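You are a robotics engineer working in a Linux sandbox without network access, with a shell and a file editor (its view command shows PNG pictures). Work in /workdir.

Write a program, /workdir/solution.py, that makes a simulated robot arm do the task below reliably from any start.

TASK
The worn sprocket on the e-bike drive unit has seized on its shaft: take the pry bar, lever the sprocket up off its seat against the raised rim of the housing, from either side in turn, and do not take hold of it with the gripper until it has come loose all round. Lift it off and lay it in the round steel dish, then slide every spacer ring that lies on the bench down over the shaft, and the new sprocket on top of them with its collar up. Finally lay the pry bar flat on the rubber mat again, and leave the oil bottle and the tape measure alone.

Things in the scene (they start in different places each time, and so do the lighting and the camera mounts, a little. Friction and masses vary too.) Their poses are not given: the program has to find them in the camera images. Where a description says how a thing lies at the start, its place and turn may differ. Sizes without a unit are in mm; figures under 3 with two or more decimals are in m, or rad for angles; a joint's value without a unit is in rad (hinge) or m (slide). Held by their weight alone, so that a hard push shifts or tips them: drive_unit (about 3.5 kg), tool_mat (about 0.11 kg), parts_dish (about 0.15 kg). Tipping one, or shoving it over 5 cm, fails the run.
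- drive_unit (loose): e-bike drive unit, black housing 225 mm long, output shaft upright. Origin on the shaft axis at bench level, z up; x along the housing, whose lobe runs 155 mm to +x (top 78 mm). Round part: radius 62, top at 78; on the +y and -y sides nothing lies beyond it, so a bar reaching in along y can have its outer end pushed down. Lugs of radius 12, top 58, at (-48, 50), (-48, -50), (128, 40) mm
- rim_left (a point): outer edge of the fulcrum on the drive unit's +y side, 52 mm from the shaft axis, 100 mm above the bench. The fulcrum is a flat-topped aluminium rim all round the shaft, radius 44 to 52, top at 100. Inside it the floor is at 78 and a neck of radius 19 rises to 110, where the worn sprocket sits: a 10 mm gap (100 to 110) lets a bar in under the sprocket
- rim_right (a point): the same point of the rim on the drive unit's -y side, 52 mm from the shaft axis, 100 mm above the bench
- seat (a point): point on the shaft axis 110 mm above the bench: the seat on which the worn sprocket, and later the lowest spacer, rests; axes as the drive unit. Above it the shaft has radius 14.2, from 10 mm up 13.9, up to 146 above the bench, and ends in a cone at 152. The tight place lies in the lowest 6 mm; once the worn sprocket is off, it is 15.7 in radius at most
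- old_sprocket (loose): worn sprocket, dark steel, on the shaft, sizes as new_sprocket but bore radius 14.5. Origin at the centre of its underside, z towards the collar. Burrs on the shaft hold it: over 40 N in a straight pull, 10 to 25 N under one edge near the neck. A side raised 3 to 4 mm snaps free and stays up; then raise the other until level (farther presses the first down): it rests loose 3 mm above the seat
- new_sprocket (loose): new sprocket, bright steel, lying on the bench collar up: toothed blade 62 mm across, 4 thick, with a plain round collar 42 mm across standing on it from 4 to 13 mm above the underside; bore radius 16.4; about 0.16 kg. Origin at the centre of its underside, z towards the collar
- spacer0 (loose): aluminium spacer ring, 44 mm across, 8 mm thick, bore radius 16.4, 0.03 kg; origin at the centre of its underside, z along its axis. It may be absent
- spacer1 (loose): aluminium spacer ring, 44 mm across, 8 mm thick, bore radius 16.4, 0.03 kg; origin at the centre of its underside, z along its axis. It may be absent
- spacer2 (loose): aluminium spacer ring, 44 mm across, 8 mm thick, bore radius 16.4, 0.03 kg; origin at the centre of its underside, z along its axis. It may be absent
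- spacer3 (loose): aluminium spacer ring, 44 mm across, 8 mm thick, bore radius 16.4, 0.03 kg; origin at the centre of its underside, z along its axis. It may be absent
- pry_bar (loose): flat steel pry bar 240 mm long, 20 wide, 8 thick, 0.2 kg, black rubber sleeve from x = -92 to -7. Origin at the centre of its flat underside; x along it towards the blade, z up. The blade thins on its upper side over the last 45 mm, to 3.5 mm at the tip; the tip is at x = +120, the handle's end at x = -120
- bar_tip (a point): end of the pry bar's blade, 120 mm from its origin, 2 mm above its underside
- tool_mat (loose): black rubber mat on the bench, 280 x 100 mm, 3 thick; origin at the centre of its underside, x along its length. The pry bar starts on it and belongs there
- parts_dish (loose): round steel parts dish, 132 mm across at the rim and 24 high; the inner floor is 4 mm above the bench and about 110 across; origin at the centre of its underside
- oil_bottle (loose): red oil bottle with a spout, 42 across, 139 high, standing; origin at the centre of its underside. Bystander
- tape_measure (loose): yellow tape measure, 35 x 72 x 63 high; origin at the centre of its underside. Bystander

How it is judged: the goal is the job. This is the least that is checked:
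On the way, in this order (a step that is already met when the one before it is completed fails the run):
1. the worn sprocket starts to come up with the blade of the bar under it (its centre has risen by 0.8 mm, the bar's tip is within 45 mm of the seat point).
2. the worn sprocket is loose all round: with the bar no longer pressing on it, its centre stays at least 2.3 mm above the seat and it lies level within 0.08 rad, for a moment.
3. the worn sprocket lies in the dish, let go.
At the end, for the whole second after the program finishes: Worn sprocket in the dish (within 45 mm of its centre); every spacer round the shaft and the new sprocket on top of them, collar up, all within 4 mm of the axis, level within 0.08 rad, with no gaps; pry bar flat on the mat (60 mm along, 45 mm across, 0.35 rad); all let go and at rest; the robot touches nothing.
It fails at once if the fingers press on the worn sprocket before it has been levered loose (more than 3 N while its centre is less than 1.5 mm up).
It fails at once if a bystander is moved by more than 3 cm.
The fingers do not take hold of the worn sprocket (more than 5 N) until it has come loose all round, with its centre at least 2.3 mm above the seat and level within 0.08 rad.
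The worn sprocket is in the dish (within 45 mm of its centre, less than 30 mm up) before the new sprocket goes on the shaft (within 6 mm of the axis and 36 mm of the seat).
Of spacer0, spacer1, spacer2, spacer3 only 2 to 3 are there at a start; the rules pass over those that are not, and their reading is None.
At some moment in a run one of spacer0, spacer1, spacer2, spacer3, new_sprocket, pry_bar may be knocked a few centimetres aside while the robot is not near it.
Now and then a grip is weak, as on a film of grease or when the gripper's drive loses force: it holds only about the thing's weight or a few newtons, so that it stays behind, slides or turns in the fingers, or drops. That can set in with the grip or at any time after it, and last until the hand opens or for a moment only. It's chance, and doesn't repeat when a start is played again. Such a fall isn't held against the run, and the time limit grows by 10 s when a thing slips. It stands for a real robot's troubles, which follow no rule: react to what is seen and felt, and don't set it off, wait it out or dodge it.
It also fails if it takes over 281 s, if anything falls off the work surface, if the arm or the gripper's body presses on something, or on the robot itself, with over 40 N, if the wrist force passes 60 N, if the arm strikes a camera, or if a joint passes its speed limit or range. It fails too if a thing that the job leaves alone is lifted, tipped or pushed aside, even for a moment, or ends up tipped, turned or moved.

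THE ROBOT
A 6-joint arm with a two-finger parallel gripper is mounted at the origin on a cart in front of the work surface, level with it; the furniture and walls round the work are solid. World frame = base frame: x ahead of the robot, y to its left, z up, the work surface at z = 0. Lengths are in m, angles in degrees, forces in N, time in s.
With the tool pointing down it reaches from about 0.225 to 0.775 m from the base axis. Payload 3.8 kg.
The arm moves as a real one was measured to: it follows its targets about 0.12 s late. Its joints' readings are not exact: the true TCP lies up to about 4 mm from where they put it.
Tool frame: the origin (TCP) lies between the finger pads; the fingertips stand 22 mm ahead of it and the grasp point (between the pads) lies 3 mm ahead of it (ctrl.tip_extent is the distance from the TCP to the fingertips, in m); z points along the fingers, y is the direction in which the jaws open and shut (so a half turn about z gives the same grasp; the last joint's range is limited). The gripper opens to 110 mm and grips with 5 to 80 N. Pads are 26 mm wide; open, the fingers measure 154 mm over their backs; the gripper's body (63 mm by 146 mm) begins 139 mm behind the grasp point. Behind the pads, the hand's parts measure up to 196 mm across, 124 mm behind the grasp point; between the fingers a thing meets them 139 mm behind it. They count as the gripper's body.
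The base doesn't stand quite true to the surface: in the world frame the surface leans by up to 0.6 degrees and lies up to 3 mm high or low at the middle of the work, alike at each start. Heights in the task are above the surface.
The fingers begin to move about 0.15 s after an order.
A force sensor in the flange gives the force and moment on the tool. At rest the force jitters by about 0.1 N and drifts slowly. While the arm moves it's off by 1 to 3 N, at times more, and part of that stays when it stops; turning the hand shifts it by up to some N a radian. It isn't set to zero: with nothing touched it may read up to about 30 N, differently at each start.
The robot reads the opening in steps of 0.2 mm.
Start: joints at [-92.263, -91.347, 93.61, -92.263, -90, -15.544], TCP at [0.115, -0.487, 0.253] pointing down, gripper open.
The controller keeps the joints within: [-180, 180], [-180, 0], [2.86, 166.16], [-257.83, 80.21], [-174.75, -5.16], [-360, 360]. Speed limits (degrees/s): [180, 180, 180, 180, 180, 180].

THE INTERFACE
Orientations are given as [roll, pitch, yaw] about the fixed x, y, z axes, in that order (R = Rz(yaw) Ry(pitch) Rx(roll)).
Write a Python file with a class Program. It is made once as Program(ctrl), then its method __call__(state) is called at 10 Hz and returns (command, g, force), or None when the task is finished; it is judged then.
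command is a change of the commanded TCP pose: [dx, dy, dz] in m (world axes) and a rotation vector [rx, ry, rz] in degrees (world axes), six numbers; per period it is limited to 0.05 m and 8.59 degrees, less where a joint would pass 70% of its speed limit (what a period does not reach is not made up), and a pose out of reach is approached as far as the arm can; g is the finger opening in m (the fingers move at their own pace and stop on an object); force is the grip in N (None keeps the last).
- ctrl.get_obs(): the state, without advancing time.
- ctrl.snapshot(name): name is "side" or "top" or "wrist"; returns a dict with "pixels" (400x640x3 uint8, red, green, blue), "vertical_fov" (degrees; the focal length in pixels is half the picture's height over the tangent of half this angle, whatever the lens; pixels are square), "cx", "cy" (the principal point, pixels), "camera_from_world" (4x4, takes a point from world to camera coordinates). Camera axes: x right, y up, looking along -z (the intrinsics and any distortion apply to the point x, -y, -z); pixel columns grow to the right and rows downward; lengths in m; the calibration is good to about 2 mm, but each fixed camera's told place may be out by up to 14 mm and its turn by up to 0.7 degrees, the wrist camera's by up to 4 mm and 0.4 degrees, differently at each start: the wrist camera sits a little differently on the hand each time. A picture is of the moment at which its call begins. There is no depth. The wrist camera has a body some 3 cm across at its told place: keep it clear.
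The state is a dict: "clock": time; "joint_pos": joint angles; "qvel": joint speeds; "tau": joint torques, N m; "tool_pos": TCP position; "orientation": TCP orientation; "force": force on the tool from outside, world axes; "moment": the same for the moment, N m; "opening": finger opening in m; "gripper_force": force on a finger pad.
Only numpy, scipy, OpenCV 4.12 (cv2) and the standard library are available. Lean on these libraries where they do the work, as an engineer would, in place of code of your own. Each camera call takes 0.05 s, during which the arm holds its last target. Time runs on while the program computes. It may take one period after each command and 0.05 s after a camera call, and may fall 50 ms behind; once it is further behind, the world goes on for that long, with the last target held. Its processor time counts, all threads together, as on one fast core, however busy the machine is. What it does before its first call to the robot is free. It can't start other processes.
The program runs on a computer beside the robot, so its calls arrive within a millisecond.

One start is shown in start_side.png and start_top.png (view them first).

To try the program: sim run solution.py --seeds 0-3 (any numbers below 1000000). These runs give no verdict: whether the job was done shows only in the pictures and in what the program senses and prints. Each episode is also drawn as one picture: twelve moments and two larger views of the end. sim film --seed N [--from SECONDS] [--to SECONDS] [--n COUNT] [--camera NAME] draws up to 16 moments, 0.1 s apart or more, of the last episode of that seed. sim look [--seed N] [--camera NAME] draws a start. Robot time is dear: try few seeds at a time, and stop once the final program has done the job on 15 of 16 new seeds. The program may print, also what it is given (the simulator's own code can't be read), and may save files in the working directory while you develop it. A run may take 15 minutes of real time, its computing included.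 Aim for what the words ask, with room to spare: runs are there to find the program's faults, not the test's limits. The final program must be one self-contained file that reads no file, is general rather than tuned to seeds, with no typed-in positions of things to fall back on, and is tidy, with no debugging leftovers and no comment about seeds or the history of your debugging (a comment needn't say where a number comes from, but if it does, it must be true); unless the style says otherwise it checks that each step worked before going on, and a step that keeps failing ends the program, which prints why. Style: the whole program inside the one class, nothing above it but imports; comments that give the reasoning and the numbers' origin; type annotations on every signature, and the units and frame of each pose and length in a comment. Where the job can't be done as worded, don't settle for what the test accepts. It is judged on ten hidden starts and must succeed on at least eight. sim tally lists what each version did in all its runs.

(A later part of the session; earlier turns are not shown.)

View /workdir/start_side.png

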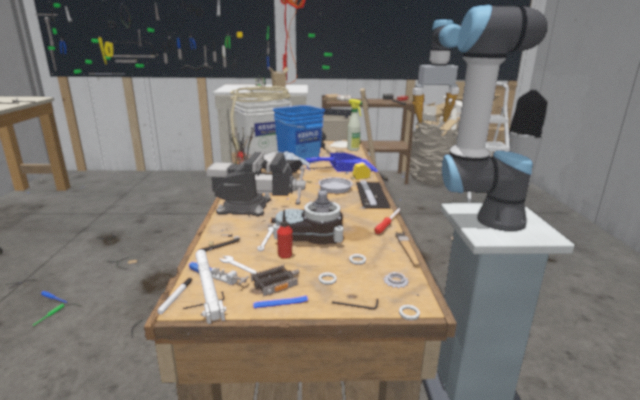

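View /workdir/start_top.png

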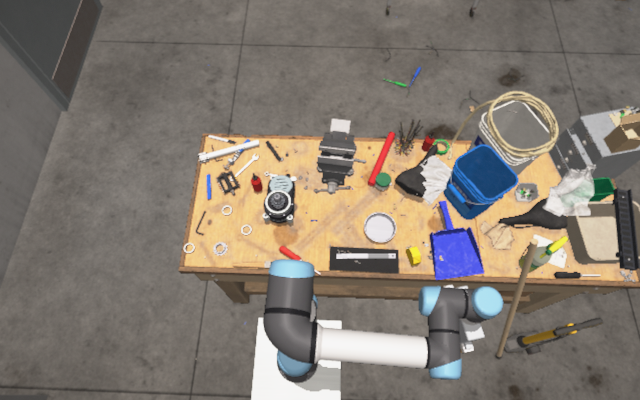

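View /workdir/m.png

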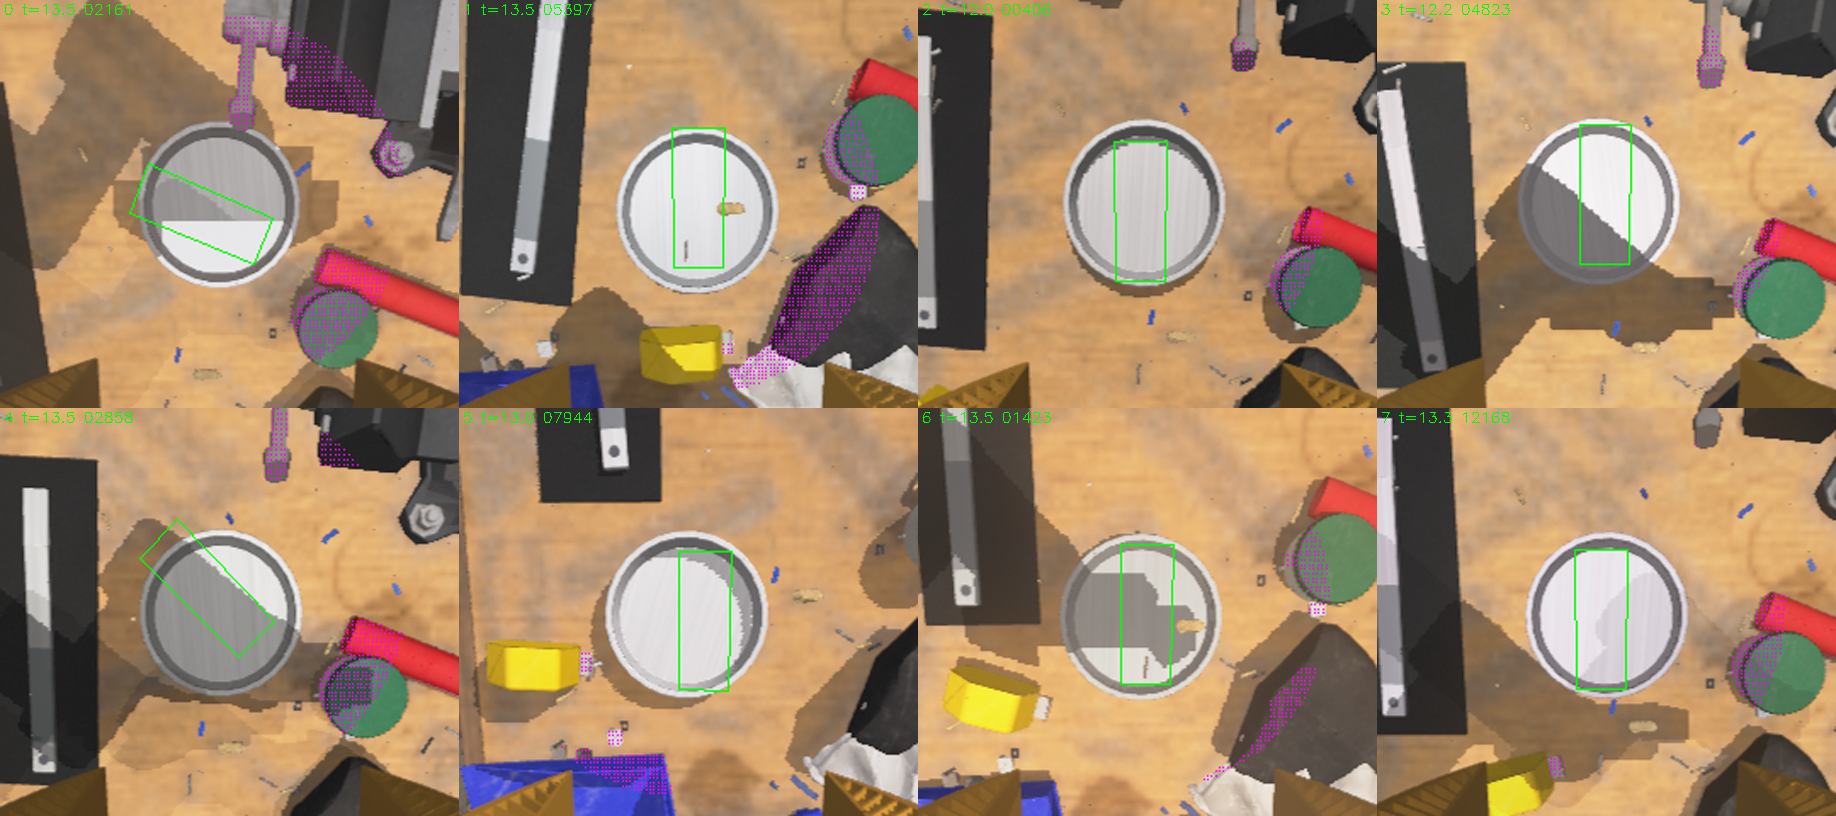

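```bash
cd /workdir && cat solution.py
```

```bash
cd /workdir && cat harness.py; cat solution.py harness.py > dev.py; sim run dev.py --seeds 143,134,124,7 2>&1 | tail -80
```

```text
from collections.abc import Callable, Generator, Iterable
from typing import Any

import cv2
import numpy as np
from scipy.optimize import least_squares, minimize
from scipy.spatial.transform import Rotation


class Program:
    """Lever the worn sprocket off the drive unit and fit the spacers and the new sprocket.

    Units and frames, wherever a comment does not say otherwise: points are [x, y, z] in m in the
    world (base) frame, lengths are in m, angles in degrees, forces in N. A yaw is a heading about
    world z. The hand's pose is (TCP point, yaw of tool x, pitch about tool y), fingers down at
    pitch 0. The wrist camera sits on the tool's -x side; the bar is held with its blade on that
    side, so a positive pitch raises the blade.

    The job is one generator that yields a command every 0.1 s. The cameras say where things are;
    heights that matter are then found by touch, as the arm's readings are up to 4 mm out.
    """

    Steps = Generator[tuple, None, Any]  # yields commands, may return a result
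    View = dict[str, Any]                # a picture's layers and its camera model

    # Sizes from the task description (m); heights are above the bench.
    RIM_INNER, RIM_OUTER, RIM_TOP = 0.044, 0.052, 0.100
    NECK, SEAT, SHAFT_TOP = 0.019, 0.110, 0.152
    BORE, SPACER_THICK, BLADE_THICK = 0.0164, 0.008, 0.004
    BAR_HALF, BAR_THICK, MAT_THICK = 0.120, 0.008, 0.003
    FINGER = 0.022  # TCP to fingertips

    TRAVEL = 0.192    # TCP above the bench: what is carried clears the shaft by 13 mm or more
    EYE_BACK = 0.076  # wrist camera behind the TCP along tool x, from its told pose
    # Lever angles. In trials the first side let go at 20 to 25 degrees and the second by 17; going
    # on did no harm up to 29, where the handle meets the bench.
    FIRST_ANGLE, SECOND_ANGLE = 24.5, 21.0
    # Grips (N): firm for levering, light for the rings, into whose thin walls the pads would sink.
    BAR_GRIP, RING_GRIP = 60.0, 25.0
    DOWN = np.array([0.0, 0.0, -1.0])

    class Setback(Exception):
        """A step did not work and may be tried again."""

    class GiveUp(Exception):
        """The job cannot be finished."""

    def __init__(self, ctrl: Any) -> None:
        self.ctrl = ctrl
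        self.state = ctrl.get_obs()
        # The commanded pose and the gripper's orders.
        self.pos = np.array(self.state["tool_pos"], float)
        self.rot = Rotation.from_euler("xyz", self.state["orientation"], degrees=True)
        self.yaw, self.pitch = float(self.state["orientation"][2]), 0.0
        self.opening, self.grip = 0.11, 40.0
        self.held: float | None = None  # opening at which a thing was gripped, while it is watched
        self.refuge: tuple[np.ndarray, float] | None = None  # TCP and yaw at which to set it down
        self.let_go = self.pos          # TCP when there was last something between the fingers
        self.eye_fix = np.zeros(6)  # wrist camera error: shift (m) and turn (rad), camera frame
        # The scene, filled in by survey().
        self.axis = np.zeros(3)  # centre of the rim's top as the wrist camera sees it
        self.unit_yaw = 0.0
        self.bench = 0.0         # bench height at the unit in the arm's readings, refined by touch
        self.mat, self.mat_yaw = np.zeros(3), 0.0
        self.dish = np.zeros(3)
        self.dish_spot = np.zeros(3), 0.0  # where in it to lay the worn sprocket, and the hand's yaw
        self.bottle = np.zeros(3)
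        self.plan: list[tuple[float, float]] = []  # the two lever strokes: (hand yaw, angle)
        self.rings: list[tuple[str, np.ndarray]] = []  # (kind, centre) of those seen on the bench
        # The bar: where it was last, and how it sits in the hand.
        self.bar = np.zeros(3)
        self.bar_seen = False
        self.tip_ahead = self.bar_below = 0.0   # TCP to the tip (tool -x) and underside (tool z)
        self.hole: np.ndarray | None = None     # pixel of the handle's hole in the wrist picture
        # Progress.
        self.strokes: list[tuple[float, float]] = []  # still to do
        self.worn_rise: float | None = None  # the worn sprocket above the seat, while that is known
        self.stacked = 0  # spacers on the shaft
        self.spacers = 2  # spacers known to be there; the task promises two
        self.misses = 0   # looks or grasps in a row that missed; each next try is varied
        self.steps = self.job()

    def __call__(self, state: dict[str, Any]) -> tuple | None:
        self.state = state
        return next(self.steps, None)

    # ------------------------------------------------------------------ the job

    def job(self) -> Steps:
        """All the steps in order. The one hand must be free for the rings, so the bar goes back to
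        its mat straight after the levering; last of all it is checked, and laid again if need be."""
        try:
            top = self.shoot("top")  # now, while the arm is out of its way
            yield from self.attempt("survey", lambda: self.survey(top), 2)
            yield from self.attempt("loosening", self.loosen, 3)
            yield from self.attempt("worn sprocket", self.remove_worn, 5)
            while (yield from self.attempt("stacking", self.stack_next, 5)) == "spacer":
                pass
            yield from self.attempt("finished stack", self.check_stack, 2)
            yield from self.attempt("pry bar", self.tidy_bar, 4)
            print(f"Done: {self.stacked} spacers and the new sprocket are on the shaft.")
        except self.GiveUp as reason:
            print(f"Stopped: {reason}")
        yield from self.wait(3)

    def attempt(self, name: str, task: Callable[[], Steps], tries: int) -> Steps:
        """Run a task until it works. After a setback, what is still in the fingers is set down in a
        safe place, and the task starts again from above with an empty hand."""
        for _ in range(tries):
            try:
                return (yield from task())
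            except self.Setback as reason:
                print(f"{self.state['clock']:.0f} s, {name}: {reason}")
            self.held = None
            if self.refuge is not None and self.loaded():
                try:
                    yield from self.set_down()
                except self.Setback as reason:
                    print(f"{self.state['clock']:.0f} s, setting down: {reason}")
            yield from self.release()
        raise self.GiveUp(f"{name} failed {tries} times")

    def survey(self, top: View) -> Steps:
        """Find the large things, roughly in the top picture and then closely with the wrist camera,
        and plan the moves that go low between them."""
        # The search covers all of the surface ahead that the arm can reach.
        middle, half = np.array([0.55, 0.0, 0.0]), (0.35, 0.65)
        rim, rim_score = self.peak(*self.match_round(
            top, middle - self.RIM_TOP * self.DOWN, half, 0.002, (self.RIM_INNER, self.RIM_OUTER, 0.056)))
        self.dish, dish_score = self.find_dish(top, middle, half)
        mat_score, self.mat, self.mat_yaw = self.find_mat(top, middle, 0.5, np.arange(0, 180, 5), 0.006)
        if min(rim_score, dish_score, mat_score) < 0.45:
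            raise self.Setback("the top camera does not show the drive unit, the dish and the mat")

        # Seen from opposite sides and two heights, the rim calibrates the wrist camera's mounting.
        views = []
        for yaw, height in ((90, 0.32), (90, self.TRAVEL), (180, self.TRAVEL), (270, self.TRAVEL), (270, 0.32)):
            views.append((yield from self.look(rim, yaw, height)))
        self.calibrate(views, rim)
        self.bench = self.axis[2] - self.RIM_TOP
        self.unit_yaw = self.find_lobe(views)

        # The top camera's error is nearly the same all over the bench.
        shift = self.axis - rim
        top["told"][:3, 3] -= top["told"][:3, :3] @ shift
        self.bottle = self.find_bottle(top, views)
        self.bar = self.mat = self.mat + shift
        # The deep stroke takes the handle down to 14 mm, so its way must be clear. The shallow one keeps
        # it above the rings that lie on its side.
        right = self.unit_yaw + 270
        view = yield from self.look(self.axis + 0.19 * self.heading(right), right, 0.30)
        self.plan = [(self.lever_yaw(right, view), self.FIRST_ANGLE), (self.lever_yaw(right - 180, None), self.SECOND_ANGLE)]
        view = yield from self.look(self.dish + shift, 270, 0.28)
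        self.dish, dish_score = self.find_dish(view, self.dish + shift, (0.11, 0.11))
        if dish_score < 0.5:
            raise self.Setback("the wrist camera does not show the dish")
        self.dish_spot = self.place_in_dish(view)

    def lever_yaw(self, square: float, view: View | None) -> float:
        """The hand yaw, near the one square to the unit's side, at which bar and fingers pass the oil
        bottle and, if a view from above their way is given, whatever else lies or reaches there."""
        bottle = self.bottle - self.axis
        # Fingers 32 mm to each side, bottle 21 mm in radius, 7 mm to spare.
        yaws = [yaw for yaw in square + np.arange(-24, 25, 3)
                if not 0 < bottle @ self.heading(yaw) < 0.32 or abs(bottle @ self.heading(yaw + 90)) > 0.06]
        if not yaws:
            raise self.GiveUp("the oil bottle stands in the way of the bar")
        things = np.empty((0, 3))
        if view is not None:
            things = self.clutter(view, self.at(self.axis + 0.19 * self.heading(square), self.bench + 0.06), 0.0)

        def merit(yaw: float) -> float:
            """Room (m) for handle and fingers, up to 15 mm, less a charge for turning."""
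            out = self.heading(yaw)
            return min(self.room(things, self.axis + 0.22 * out, yaw, (0.045, 0.01)),
                       self.room(things, self.axis + 0.185 * out, yaw, (0.035, 0.028)), 0.015) - 0.0004 * abs(yaw - square)

        return float(max(yaws, key=merit))

    def place_in_dish(self, view: View) -> tuple[np.ndarray, float]:
        """The point in the dish and the hand yaw that keep the fingers farthest from anything that may
        reach over it. Its floor leaves the sprocket 24 mm of play, of which 15 are used."""
        things = self.clutter(view, self.at(self.dish, self.bench + 0.09), 0.06)
        spots = [self.dish] + [self.dish + 0.015 * self.heading(yaw) for yaw in range(0, 360, 45)]
        return max(((spot, yaw) for spot in spots for yaw in (180.0, 157.5, 202.5, 135.0, 225.0, 112.5, 247.5, 90.0)),
                   key=lambda option: min(self.room(things, *option, (0.018, 0.048)), 0.05))

    def room(self, points: np.ndarray, centre: np.ndarray, yaw: float, half: tuple[float, float],
             radii: np.ndarray | float = 0.0) -> float:
        """The least gap, seen from above, between discs round `points` and a box with its x axis at
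        `yaw`; negative where they overlap."""
        beyond = np.abs((points - centre) @ self.level_axes(yaw).T) - half
        gaps = np.linalg.norm(np.maximum(beyond, 0), axis=1) + np.minimum(beyond.max(1), 0) - radii
        return float(gaps.min(initial=1.0))

    def loosen(self) -> Steps:
        """Lever from both sides, put the bar away and see whether the sprocket is loose all round."""
        self.strokes = list(self.plan)
        yield from self.attempt("levering", self.lever_sides, 5)
        rise, tilt, _ = yield from self.gauge_sprocket((0.0, 0.003))
        # A loose sprocket read 2.6 to 3 mm and about 0.01 rad in trials; with a side fast, 0.07 rad or more.
        if rise < 0.002 or tilt > 0.05:
            raise self.Setback(f"not loose yet ({rise * 1000:.1f} mm up, tilt {tilt:.3f} rad)")
        self.worn_rise = rise

    # ------------------------------------------------------------------ the bar

    def lever_sides(self) -> Steps:
        """Take the bar, make the strokes that are still to do, and lay it on the mat."""
        if not self.strokes:  # it slipped on the way back
            yield from self.tidy_bar()
            return
        yield from self.pick_bar(*(yield from self.locate_bar()))
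        while self.strokes:
            yield from self.lever(*self.strokes[0])
            self.strokes.pop(0)
        yield from self.set_down()

    def lever(self, yaw: float, angle: float) -> Steps:
        """One stroke, with the hand out from the shaft at the given yaw."""
        out = self.heading(yaw)
        hover = self.axis + (self.tip_ahead + 0.040) * out  # tip 9 mm outside the teeth, blade over the rim
        yield from self.travel(hover, yaw)
        self.check_bar()
        pivot = self.axis + self.RIM_OUTER * out
        try:
            yield from self.move(self.at(hover, self.bench + self.RIM_TOP + self.bar_below + 0.008))
            level = yield from self.touch_rim()
            # In through the 10 mm gap, 2 mm above the rim, until the tip feels the neck.
            neck = self.at(self.axis + (self.tip_ahead + self.NECK) * out, level + 0.002)
            yield from self.move(self.at(hover, neck[2]), settle=0)
            yield from self.move(neck + 0.005 * out, speed=0.03)
            touch = yield from self.probe(-out, 0.010, 0.005, 2.0)
            if touch is None or (touch - neck) @ out > 0.004:
                raise self.Setback("the blade did not reach the neck")
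            pivot[2] = level - self.bar_below
            yield from self.move(self.at(touch + 0.0015 * out, level), settle=0)
            zero = yield from self.feel()
            yield from self.swing(pivot, 10.0, 1.2)  # the tip is not yet at the sprocket
            while self.pitch < angle and (self.wrench() - zero)[2] < 14:  # levering takes under 7 N
                yield from self.swing(pivot, min(self.pitch + 0.5, angle), 0.5)
            yield from self.wait(3)
        except self.Setback:
            self.held = None
            if self.loaded():
                yield from self.withdraw(pivot)
            raise
        yield from self.withdraw(pivot)
        self.check_bar()

    def touch_rim(self) -> Steps:
        """Lower the blade onto the rim; return the TCP height at which it touches.

        The bar gives in the pads (at most 0.5 N per mm, measured), too softly for the flange sensor.
        The elbow's torque shows it well: it jitters by 0.01 N m, drifts by as much per mm of descent,
        and climbs by up to 0.2 N m per mm once the blade is down."""
        yield from self.step(self.pos + 0.0005 * self.DOWN)  # starting off jolts the torque
        heights, torques = [], []
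        for _ in range(36):
            yield from self.step(self.pos + 0.0005 * self.DOWN)
            heights, torques = heights[-6:] + [self.state["tool_pos"][2]], torques[-6:] + [self.state["tau"][2]]
            climb = np.array(torques) - min(torques)
            if climb[-1] > 0.18:
                if len(torques) < 4:
                    raise self.Setback("the blade hangs low")
                return heights[np.flatnonzero(climb < 0.06)[-1]]
< truncated lines 267-818 >
...= np.unravel_index(np.argmax(score), score.shape)
        return grid @ [row, column, 1], float(score[row, column])

    @staticmethod
    def rectangle(half: tuple[float, float], margin: float, cell: float) -> np.ndarray:
        """The pattern of a rectangle with a margin round it, in squares of size `cell`."""
        sides = []
        for length in half:
            count = round((length + margin) / cell)
            sides.append(np.clip(length / cell - np.abs(np.arange(-count, count + 1)) + 0.5, 0, 1))
        return np.outer(*sides).astype(np.float32)

    def match_round(self, view: View, centre: np.ndarray, half: tuple[float, float], cell: float,
                    radii: tuple[float, float, float]) -> tuple[np.ndarray, np.ndarray]:
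        """Correlate with a level metal ring; `radii` are its inner, its outer and the pattern's."""
        count = int(radii[2] / cell)
        radius = np.hypot(*np.mgrid[-count:count + 1, -count:count + 1]) * cell
        pattern = np.clip(np.minimum(radius - radii[0], radii[1] - radius) / cell + 0.5, 0, 1).astype(np.float32)
        return self.correlate([view], "metal", centre, np.eye(3)[:2], half, cell, pattern)

    def match_bar(self, views: list[View], centre: np.ndarray, slack: float, yaw: float, pitch: float,
                  cell: float) -> tuple[float, np.ndarray, float, float]:
        """The best place for the bar at one yaw and pitch within `slack` of a point: (score, centre, yaw, pitch)."""
        axes = self.hand(yaw, -pitch).as_matrix().T[:2]
        point, score = self.peak(*self.correlate(
            views, "metal", centre, axes, (self.BAR_HALF + 0.012 + slack, 0.022 + slack), cell,
            self.rectangle((self.BAR_HALF, 0.01), 0.012, cell)))
        return score, point, yaw, pitch

    def find_mat(self, view: View, centre: np.ndarray, slack: float, yaws: Iterable[float],
                 cell: float) -> tuple[float, np.ndarray, float]:
        """The mat, as a gap of its size in the wood: (score, centre, yaw)."""
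        matches = []
        for yaw in yaws:
            point, score = self.peak(*self.correlate(
                [view], "wood", centre, self.level_axes(yaw),
                (0.156 + slack, 0.066 + slack), cell, -self.rectangle((0.14, 0.05), 0.016, cell)))
            matches.append((score, point, float(yaw)))
        return max(matches, key=lambda match: match[0])

    def clutter(self, view: View, centre: np.ndarray, skip: float) -> np.ndarray:
        """Points at the height of `centre`, from `skip` to 0.13 m round it, where a view from above it
        shows neither bare bench nor the mat. Chips under 9 mm do not count."""
        x, y = np.mgrid[-0.13:0.13:0.003, -0.13:0.13:0.003]
        points = centre + np.stack([x, y, 0 * x], -1)
        ground = self.unproject(view, self.project(view, points).reshape(-1, 2), self.bench)
        on_mat = np.all(np.abs((ground - self.mat[:2]) @ self.level_axes(self.mat_yaw)[:, :2].T) < (0.155, 0.067), 1)
        taken = (self.sample(view, points, "bare") < 0.5) & ~on_mat.reshape(x.shape) & (np.hypot(x, y) >= skip)
        taken = cv2.morphologyEx(taken.astype(np.uint8), cv2.MORPH_OPEN, np.ones((3, 3)))
        return points[(taken > 0) & (np.hypot(x, y) < 0.13)]

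    def find_dish(self, view: View, centre: np.ndarray, half: tuple[float, float]) -> tuple[np.ndarray, float]:
        """The dish, as a metal disc at half its height: (centre, score)."""
        return self.peak(*self.match_round(view, self.at(centre, self.bench + 0.012), half, 0.003, (-1.0, 0.065, 0.078)))

    def find_lobe(self, views: list[View]) -> float:
        """The unit's yaw, from the grey cover on its lobe: in the pictures a disc of 47 mm radius,
        87 mm from the shaft and 24 mm below the rim."""
        yaws = np.arange(-180.0, 180.0)
        x, y = np.mgrid[0.064:0.135:0.003, -0.048:0.048:0.003]
        spots = np.exp(1j * np.radians(yaws))[:, None] * (x + 1j * y)[np.hypot(x - 0.087, y) < 0.047]
        points = self.axis + np.stack([spots.real, spots.imag, np.full(spots.shape, -0.024)], -1)
        return float(yaws[np.argmax(sum(np.minimum(self.sample(view, points, "metal"), 130).mean(1) for view in views))])

    def find_bottle(self, top: View, views: list[View]) -> np.ndarray:
        """The oil bottle: the upright column near the unit that is red over its whole width, both from
        the top and in the best wrist view (the fingers hide it in some). Red tools are thinner."""
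        cell = 0.003
        x, y = np.mgrid[-0.33:0.33:cell, -0.4:0.4:cell]
        disc = cv2.getStructuringElement(cv2.MORPH_ELLIPSE, (15, 15)).astype(np.float32)  # 42 mm across
        redness = [cv2.filter2D(sum(self.sample(view, self.axis + np.stack([x, y, np.full(x.shape, z)], -1), "red")
                                    for z in np.array([0.015, 0.05, 0.085]) - self.RIM_TOP), -1, disc)
                   for view in [top] + views]
        index = np.unravel_index(np.argmax(redness[0] + np.max(redness[1:], 0)), x.shape)
        return self.axis + [x[index], y[index], -self.RIM_TOP]

    def find_rings(self, views: list[View], centre: np.ndarray, half: tuple[float, float],
                   cell: float) -> list[tuple[str, np.ndarray]]:
        """Each "spacer", new "sprocket" and "worn" one on the bench as (kind, centre), clearest first."""
        centre = self.at(centre, self.axis[2] - self.RIM_TOP + 0.005)
        # Circles in the bore, on the ring or collar, and on a sprocket's blade.
        circles = np.multiply.outer([0.008, 0.019, 0.024], [self.heading(yaw) for yaw in range(0, 360, 15)])
        candidates = []
        for view in views:
            for kind, radii in (("spacer", (self.BORE, 0.022, 0.029)), ("sprocket", (self.BORE, 0.029, 0.036))):
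                score, grid = self.match_round(view, centre, half, cell, radii)
                for row, column in np.argwhere((score > 0.57) & (score == cv2.dilate(score, np.ones((9, 9))))):
                    point = grid @ [row, column, 1]
                    bore, *body = np.median(self.sample(view, point + circles, "metal"), 1)
                    apart = min(np.linalg.norm((point - other)[:2]) for other in (self.axis, self.dish))
                    if apart > 0.07 and bore < 0.65 * max(body):  # the ground shows through the bore
                        candidates.append((score[row, column], kind, point))
        found = []
        for _, kind, point in sorted(candidates, key=lambda candidate: -candidate[0]):
            if all(np.linalg.norm(point - other) > 0.03 for _, other in found):
                # In the light the new blade measured 25% brighter than the wood, the worn one 20% darker.
                dark = all(np.percentile(self.sample(view, point + circles, "shade")[2], 80)
                           < np.median(view["shade"][view["wood"] > 50]) for view in views)
                found.append(("worn" if kind == "sprocket" and dark else kind, point))
        return found

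    def rim_pixels(self, view: View, centre: np.ndarray) -> np.ndarray:
        """Pixels on the middle line of the rim's top, where both its edges are seen 8 mm apart."""
        centre, _ = self.peak(*self.match_round(view, centre, (0.1, 0.1), 0.001, (self.RIM_INNER, self.RIM_OUTER, 0.056)))
        rays = np.array([self.heading(yaw) for yaw in range(0, 360, 4)])
        radii = np.arange(self.RIM_INNER - 0.003, self.RIM_OUTER + 0.003, 0.0001)
        profile = self.sample(view, centre + rays[:, None] * radii[:, None], "metal")
        slope = np.gradient(cv2.GaussianBlur(profile, (31, 1), 5), axis=1)
        inner, outer = radii[slope.argmax(1)], radii[slope.argmin(1)]
        good = np.abs(outer - inner - (self.RIM_OUTER - self.RIM_INNER)) < 0.0012
        if good.sum() < 20:
            raise self.Setback("the rim is not clearly seen")
        return self.project(view, centre + rays * (inner + outer)[:, None] / 2)[good]

    def calibrate(self, views: list[View], guess: np.ndarray) -> None:
        """Fit the rim's centre and the wrist camera's mounting error to all views at once."""
        lines = [self.rim_pixels(view, guess) for view in views]

        def misfit(x: np.ndarray) -> np.ndarray:
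            """Misses in half mm, and the mounting error in halves of its stated bounds."""
            misses = [np.linalg.norm(self.unproject(view, line, x[2], x[3:]) - x[:2], axis=1) - 0.048
                      for view, line in zip(views, lines)]
            return np.r_[np.concatenate(misses) / 0.0005, x[3:6] / 0.002, x[6:] / 0.0035]

        start = np.r_[self.unproject(views[0], lines[0], guess[2]).mean(0), guess[2], np.zeros(6)]
        fit = least_squares(misfit, start, loss="soft_l1", x_scale=0.001)
        self.axis, self.eye_fix = fit.x[:3], fit.x[3:]

    def rim_centre(self, view: View) -> np.ndarray:
        """The rim's centre in one view, at its known height."""
        line = self.unproject(view, self.rim_pixels(view, self.axis), self.axis[2])
        fit = least_squares(lambda x: (np.linalg.norm(line - x, axis=1) - 0.048) / 0.0003, self.axis[:2],
                            loss="soft_l1", x_scale=0.001)
        return np.r_[fit.x, self.axis[2]]

    def contrast(self, view: View, points: np.ndarray, outward: np.ndarray, layer: str) -> np.ndarray:
        """How much brighter it is just inside an outline than just outside, from -1 to 1."""
        inside, outside = self.sample(view, np.stack([points - outward, points + outward]), layer)
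        return np.tanh((inside - outside) / (0.5 if layer == "shade" else 120))

    def fit_bar(self, views: list[View], centre: np.ndarray, yaw: float,
                pitch: float) -> tuple[np.ndarray, float, float]:
        """Refine the bar's pose on its outline, and tell its ends apart by the darker sleeve."""
        along, across = np.linspace(-0.115, 0.115, 47), np.linspace(-0.008, 0.008, 9)
        # Rows of (x, y, outward x, outward y) in the bar's frame.
        edge = np.array([(x, side * 0.01, 0, side) for x in along for side in (-1, 1)]
                        + [(end * self.BAR_HALF, y, end, 0) for y in across for end in (-1, 1)])

        def pose(x: np.ndarray) -> tuple[np.ndarray, np.ndarray]:
            """Centre and x, y axes for a shift in mm and turns in half degrees (1 mm at the ends)."""
            return centre + x[:3] / 1000, self.hand(yaw + x[3] / 2, -pitch - x[4] / 2).as_matrix().T[:2]

        def cost(x: np.ndarray, gap: float) -> float:
            middle, axes = pose(x)
            return -100 * np.mean([self.contrast(view, middle + edge[:, :2] @ axes, gap * edge[:, 2:] @ axes, "metal")
                                   for view in views])

        x = np.zeros(5)
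        for gap in (0.004, 0.002, 0.001):
            x = minimize(cost, x, (gap,), method="BFGS", options={"eps": 0.1, "maxiter": 30}).x
        middle, axes = pose(x)
        # Steps down into the sleeve at x = -92 and -7 mm, against the same with the ends swapped.
        steps = np.array([(x, y, way, 0) for x, way in ((-0.092, 1), (-0.007, -1)) for y in across / 2])
        sleeve = [sum(self.contrast(view, middle + sign * steps[:, :2] @ axes, sign * 0.005 * steps[:, 2:] @ axes,
                                    "shade").mean() for view in views) for sign in (1, -1)]
        yaw, pitch = yaw + x[3] / 2, pitch + x[4] / 2
        return (middle, yaw, pitch) if sleeve[0] > sleeve[1] else (middle, yaw + 180, -pitch)

    def find_hole(self, view: View, near: np.ndarray, least: float) -> np.ndarray | None:
        """The pixel of the hole in the bar's handle near a given pixel: a spot 9 pixels across that is
        at least `least` darker than all round it, which neither a shadow's edge nor a dark band is."""
        shade = cv2.GaussianBlur(view["shade"], (0, 0), 1.5)
        spot = cv2.erode(shade, cv2.circle(np.zeros((15, 15), np.uint8), (7, 7), 7, 1)) - shade
        column, row = np.clip(np.round(near).astype(int) - (6, 14), 0, (627, 371))
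        _, depth, _, pixel = cv2.minMaxLoc(spot[row:row + 29, column:column + 13])
        return np.add(pixel, (column, row)) if depth > least else None

    def fit_teeth(self, views: list[View], guesses: Iterable[float]) -> tuple[float, float, float]:
        """Fit the toothed outline of a sprocket on the shaft, starting from guessed heights above the
        seat. Returns its height (m), its tilt (rad) and the outline's mean contrast."""
        # One of 14 teeth as measured in the pictures, as complex numbers in the sprocket's frame.
        corners = np.array([0.0265, 0.0312, 0.0312, 0.0265, 0.0265]) * np.exp(
            1j * np.radians([-6.7, -1.5, 1.5, 6.7, 360 / 14 - 6.7]))
        tooth = np.array([(a + (b - a) * (k + 0.5) / count, -1j * (b - a) / abs(b - a))
                          for a, b, count in zip(corners, corners[1:], (4, 1, 4, 4)) for k in range(count)])
        edge, normal = np.concatenate([tooth * np.exp(2j * np.pi * k / 14) for k in range(14)]).T
        rims = [self.rim_centre(view) for view in views]  # each view's own, which cancels the arm's error

        def outline(x: np.ndarray) -> tuple[np.ndarray, np.ndarray]:
            """Points from the rim's centre, and normals, for a shift in mm and turns in mm at the teeth."""
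            axes = (Rotation.from_rotvec([x[3] / 30, x[4] / 30, 0]) * Rotation.from_rotvec([0, 0, x[5] / 30])).as_matrix().T
            origin = x[:3] / 1000 + [0, 0, self.SEAT - self.RIM_TOP] + self.BLADE_THICK * axes[2]
            return origin + np.c_[edge.real, edge.imag] @ axes[:2], np.c_[normal.real, normal.imag] @ axes[:2]

        def usable(x: np.ndarray) -> list[np.ndarray]:
            """For each view, the points not hidden by the shaft that have the floor (22 mm down) behind them."""
            points, masks = outline(x)[0], []
            for view, rim in zip(views, rims):
                ray = points - (np.linalg.inv(view["told"])[:3, 3] - rim)
                floor, *shaft = (np.linalg.norm((points + ray * (z - points[:, 2:]) / ray[:, 2:])[:, :2], axis=1)
                                 for z in (-0.022, 0.03, 0.04, 0.05))
                masks.append((floor > 0.0205) & (floor < 0.043) & (np.min(shaft, 0) > 0.018))
            return masks

        def cost(x: np.ndarray, masks: list[np.ndarray], gap: float) -> float:
            points, normals = outline(x)
            seen = [self.contrast(view, rim + points[mask], gap * normals[mask], "shade").mean()
                    for view, rim, mask in zip(views, rims, masks)]
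            return 0.01 * (x[0] ** 2 + x[1] ** 2) - np.mean(seen)  # the shaft keeps it near the axis

        starts = [np.array([0, 0, 1000 * z, 0, 0, turn]) for z in guesses for turn in np.arange(0, 13.4)]
        x = min(starts, key=lambda start: cost(start, usable(start), 0.001))
        for gap in (0.001, 0.0006):
            fit = minimize(cost, x, (usable(x), gap), method="BFGS", options={"eps": 0.1, "maxiter": 25})
            x = fit.x
        return x[2] / 1000, np.hypot(x[3], x[4]) / 30, -fit.fun
```

```text

import pickle as _pk, sys as _sys
class _Ctl:
    def __init__(s,c,o): s.c=c; s.o=o; s.tip_extent=c.tip_extent
    def get_obs(s): return s.c.get_obs()
    def snapshot(s,n):
        d=s.c.snapshot(n); e=dict(d); e['name']=n; e['st']=s.o.state; e['tag']=s.o.where(); e['fix']=s.o.eye_fix.copy(); e['axis']=s.o.axis.copy(); s.o.snaps.append(e); return d
_P=Program
def _fmt(r):
    if isinstance(r,np.ndarray): return str((r*1000).round(1))
    if isinstance(r,(tuple,list)): return '('+' '.join(_fmt(x) for x in r)+')'
    return '%.4g'%r if isinstance(r,(float,np.floating)) else str(r)
class Program(_P):
    def __init__(s,c):
        np.set_printoptions(precision=4,suppress=True,linewidth=200)
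        s.log=[]; s.snaps=[]; s.notes=[]
        _P.__init__(s,_Ctl(c,s))
    def note(s,*a): s.notes.append('%.1f '%s.state['clock']+' '.join(_fmt(x) for x in a))
    def where(s):
        f=_sys._getframe(); n=[]
        while f: n.append(f.f_code.co_name); f=f.f_back
        return '/'.join(x for x in n[::-1] if x not in('where','snapshot','__call__','<module>','shoot','main','attempt','job','_w','look'))[-70:]
    def dump(s):
        n='d/r_%05d.pkl'%int(abs(s.log[0]['force'][0])*1000); _pk.dump((s.log,s.snaps),open(n,'wb')); open(n[:-3]+'txt','w').write('\n'.join(s.notes)+'\n'); return n
    def inject(s,r): return r
    def __call__(s,st):
        g=s.steps; n=[]
        while g is not None and hasattr(g,'gi_code'): n.append(g.gi_code.co_name); g=g.gi_yieldfrom
        s.tag='/'.join(x for x in n[1:-1] if x not in('_w','attempt'))
        s.log.append(dict(st,cmd=np.r_[s.pos,s.yaw,s.pitch],tag=s.tag))
        if len(s.log)==1: print('log',s.dump())
        try: r=_P.__call__(s,st)
        except Exception:
            import traceback; print(traceback.format_exc()); r=None
        if r is None:
            s.ctrl.snapshot('top'); s.ctrl.snapshot('side')
        if r is None or (len(s.log)%200==0) or (len(s.log)>1 and np.linalg.norm(st['force']-s.log[-2]['force'])>25): s.dump()
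        return r if r is None else s.inject(r)
def _wrapg(n):
    def _w(s,*a,**k):
        r=yield from getattr(_P,n)(s,*a,**k); s.note(n,a[:1] if n in("slide_down",'lever','close','pick_round','thread') else '',r,*((s.axis,s.bench,s.unit_yaw,s.bottle,s.dish,s.eye_fix) if n in('survey','pull_worn') else (s.state['opening'],) if n=='close' else (s.pos,) if n=='slide_down' else ())); return r
    setattr(Program,n,_w)
def _wrapf(n):
    def _w(s,*a,**k):
        r=getattr(_P,n)(s,*a,**k); s.note(n,r); return r
    setattr(Program,n,_w)
for _n in 'survey probe touch_rim lever locate_bar gauge_sprocket pull_worn worn_in_dish slide_down close pick_round thread set_down press_stack'.split(): _wrapg(_n)
for _n in 'find_rings find_hole grasp_yaw find_mat lever_yaw place_in_dish'.split(): _wrapf(_n)
seed 143: ran (159.12 s, 0.87 s of it while the program computed)
  peaks (forces smoothed over 0.04 s; joint_speed as a share of its limit): {'wrist_N': 18.29, 'joint_speed': 0.6}
  printed:
    log d/r_05002.pkl
    109 s, stacking: the grip has gone weak
    Done: 2 spacers and the new sprocket are on the shaft.
seed 134: ran (14.27 s, 0.22 s of it while the program computed)
  peaks (forces smoothed over 0.04 s; joint_speed as a share of its limit): {'wrist_N': 1.23, 'joint_speed': 0.44}
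  printed:
    log d/r_19679.pkl
    Stopped: the oil bottle stands in the way of the bar
seed 124: ran (172.41 s, 1.16 s of it while the program computed)
  peaks (forces smoothed over 0.04 s; joint_speed as a share of its limit): {'wrist_N': 19.29, 'joint_speed': 0.59}
  printed:
    log d/r_06821.pkl
    Done: 3 spacers and the new sprocket are on the shaft.
seed 7: ran (172.42 s, 1.22 s of it while the program computed)
  peaks (forces smoothed over 0.04 s; joint_speed as a share of its limit): {'wrist_N': 12.64, 'joint_speed': 0.63}
  printed:
    log d/r_02858.pkl
    24 s, levering: the bar has moved in the fingers
    Done: 3 spacers and the new sprocket are on the shaft.
seed 7 drawn, picture: /workdir/pics/film_25_7.png
seed 124 drawn, picture: /workdir/pics/film_25_124.png
seed 134 drawn, picture: /workdir/pics/film_25_134.png
seed 143 drawn, picture: /workdir/pics/film_25_143.png
4 run
```

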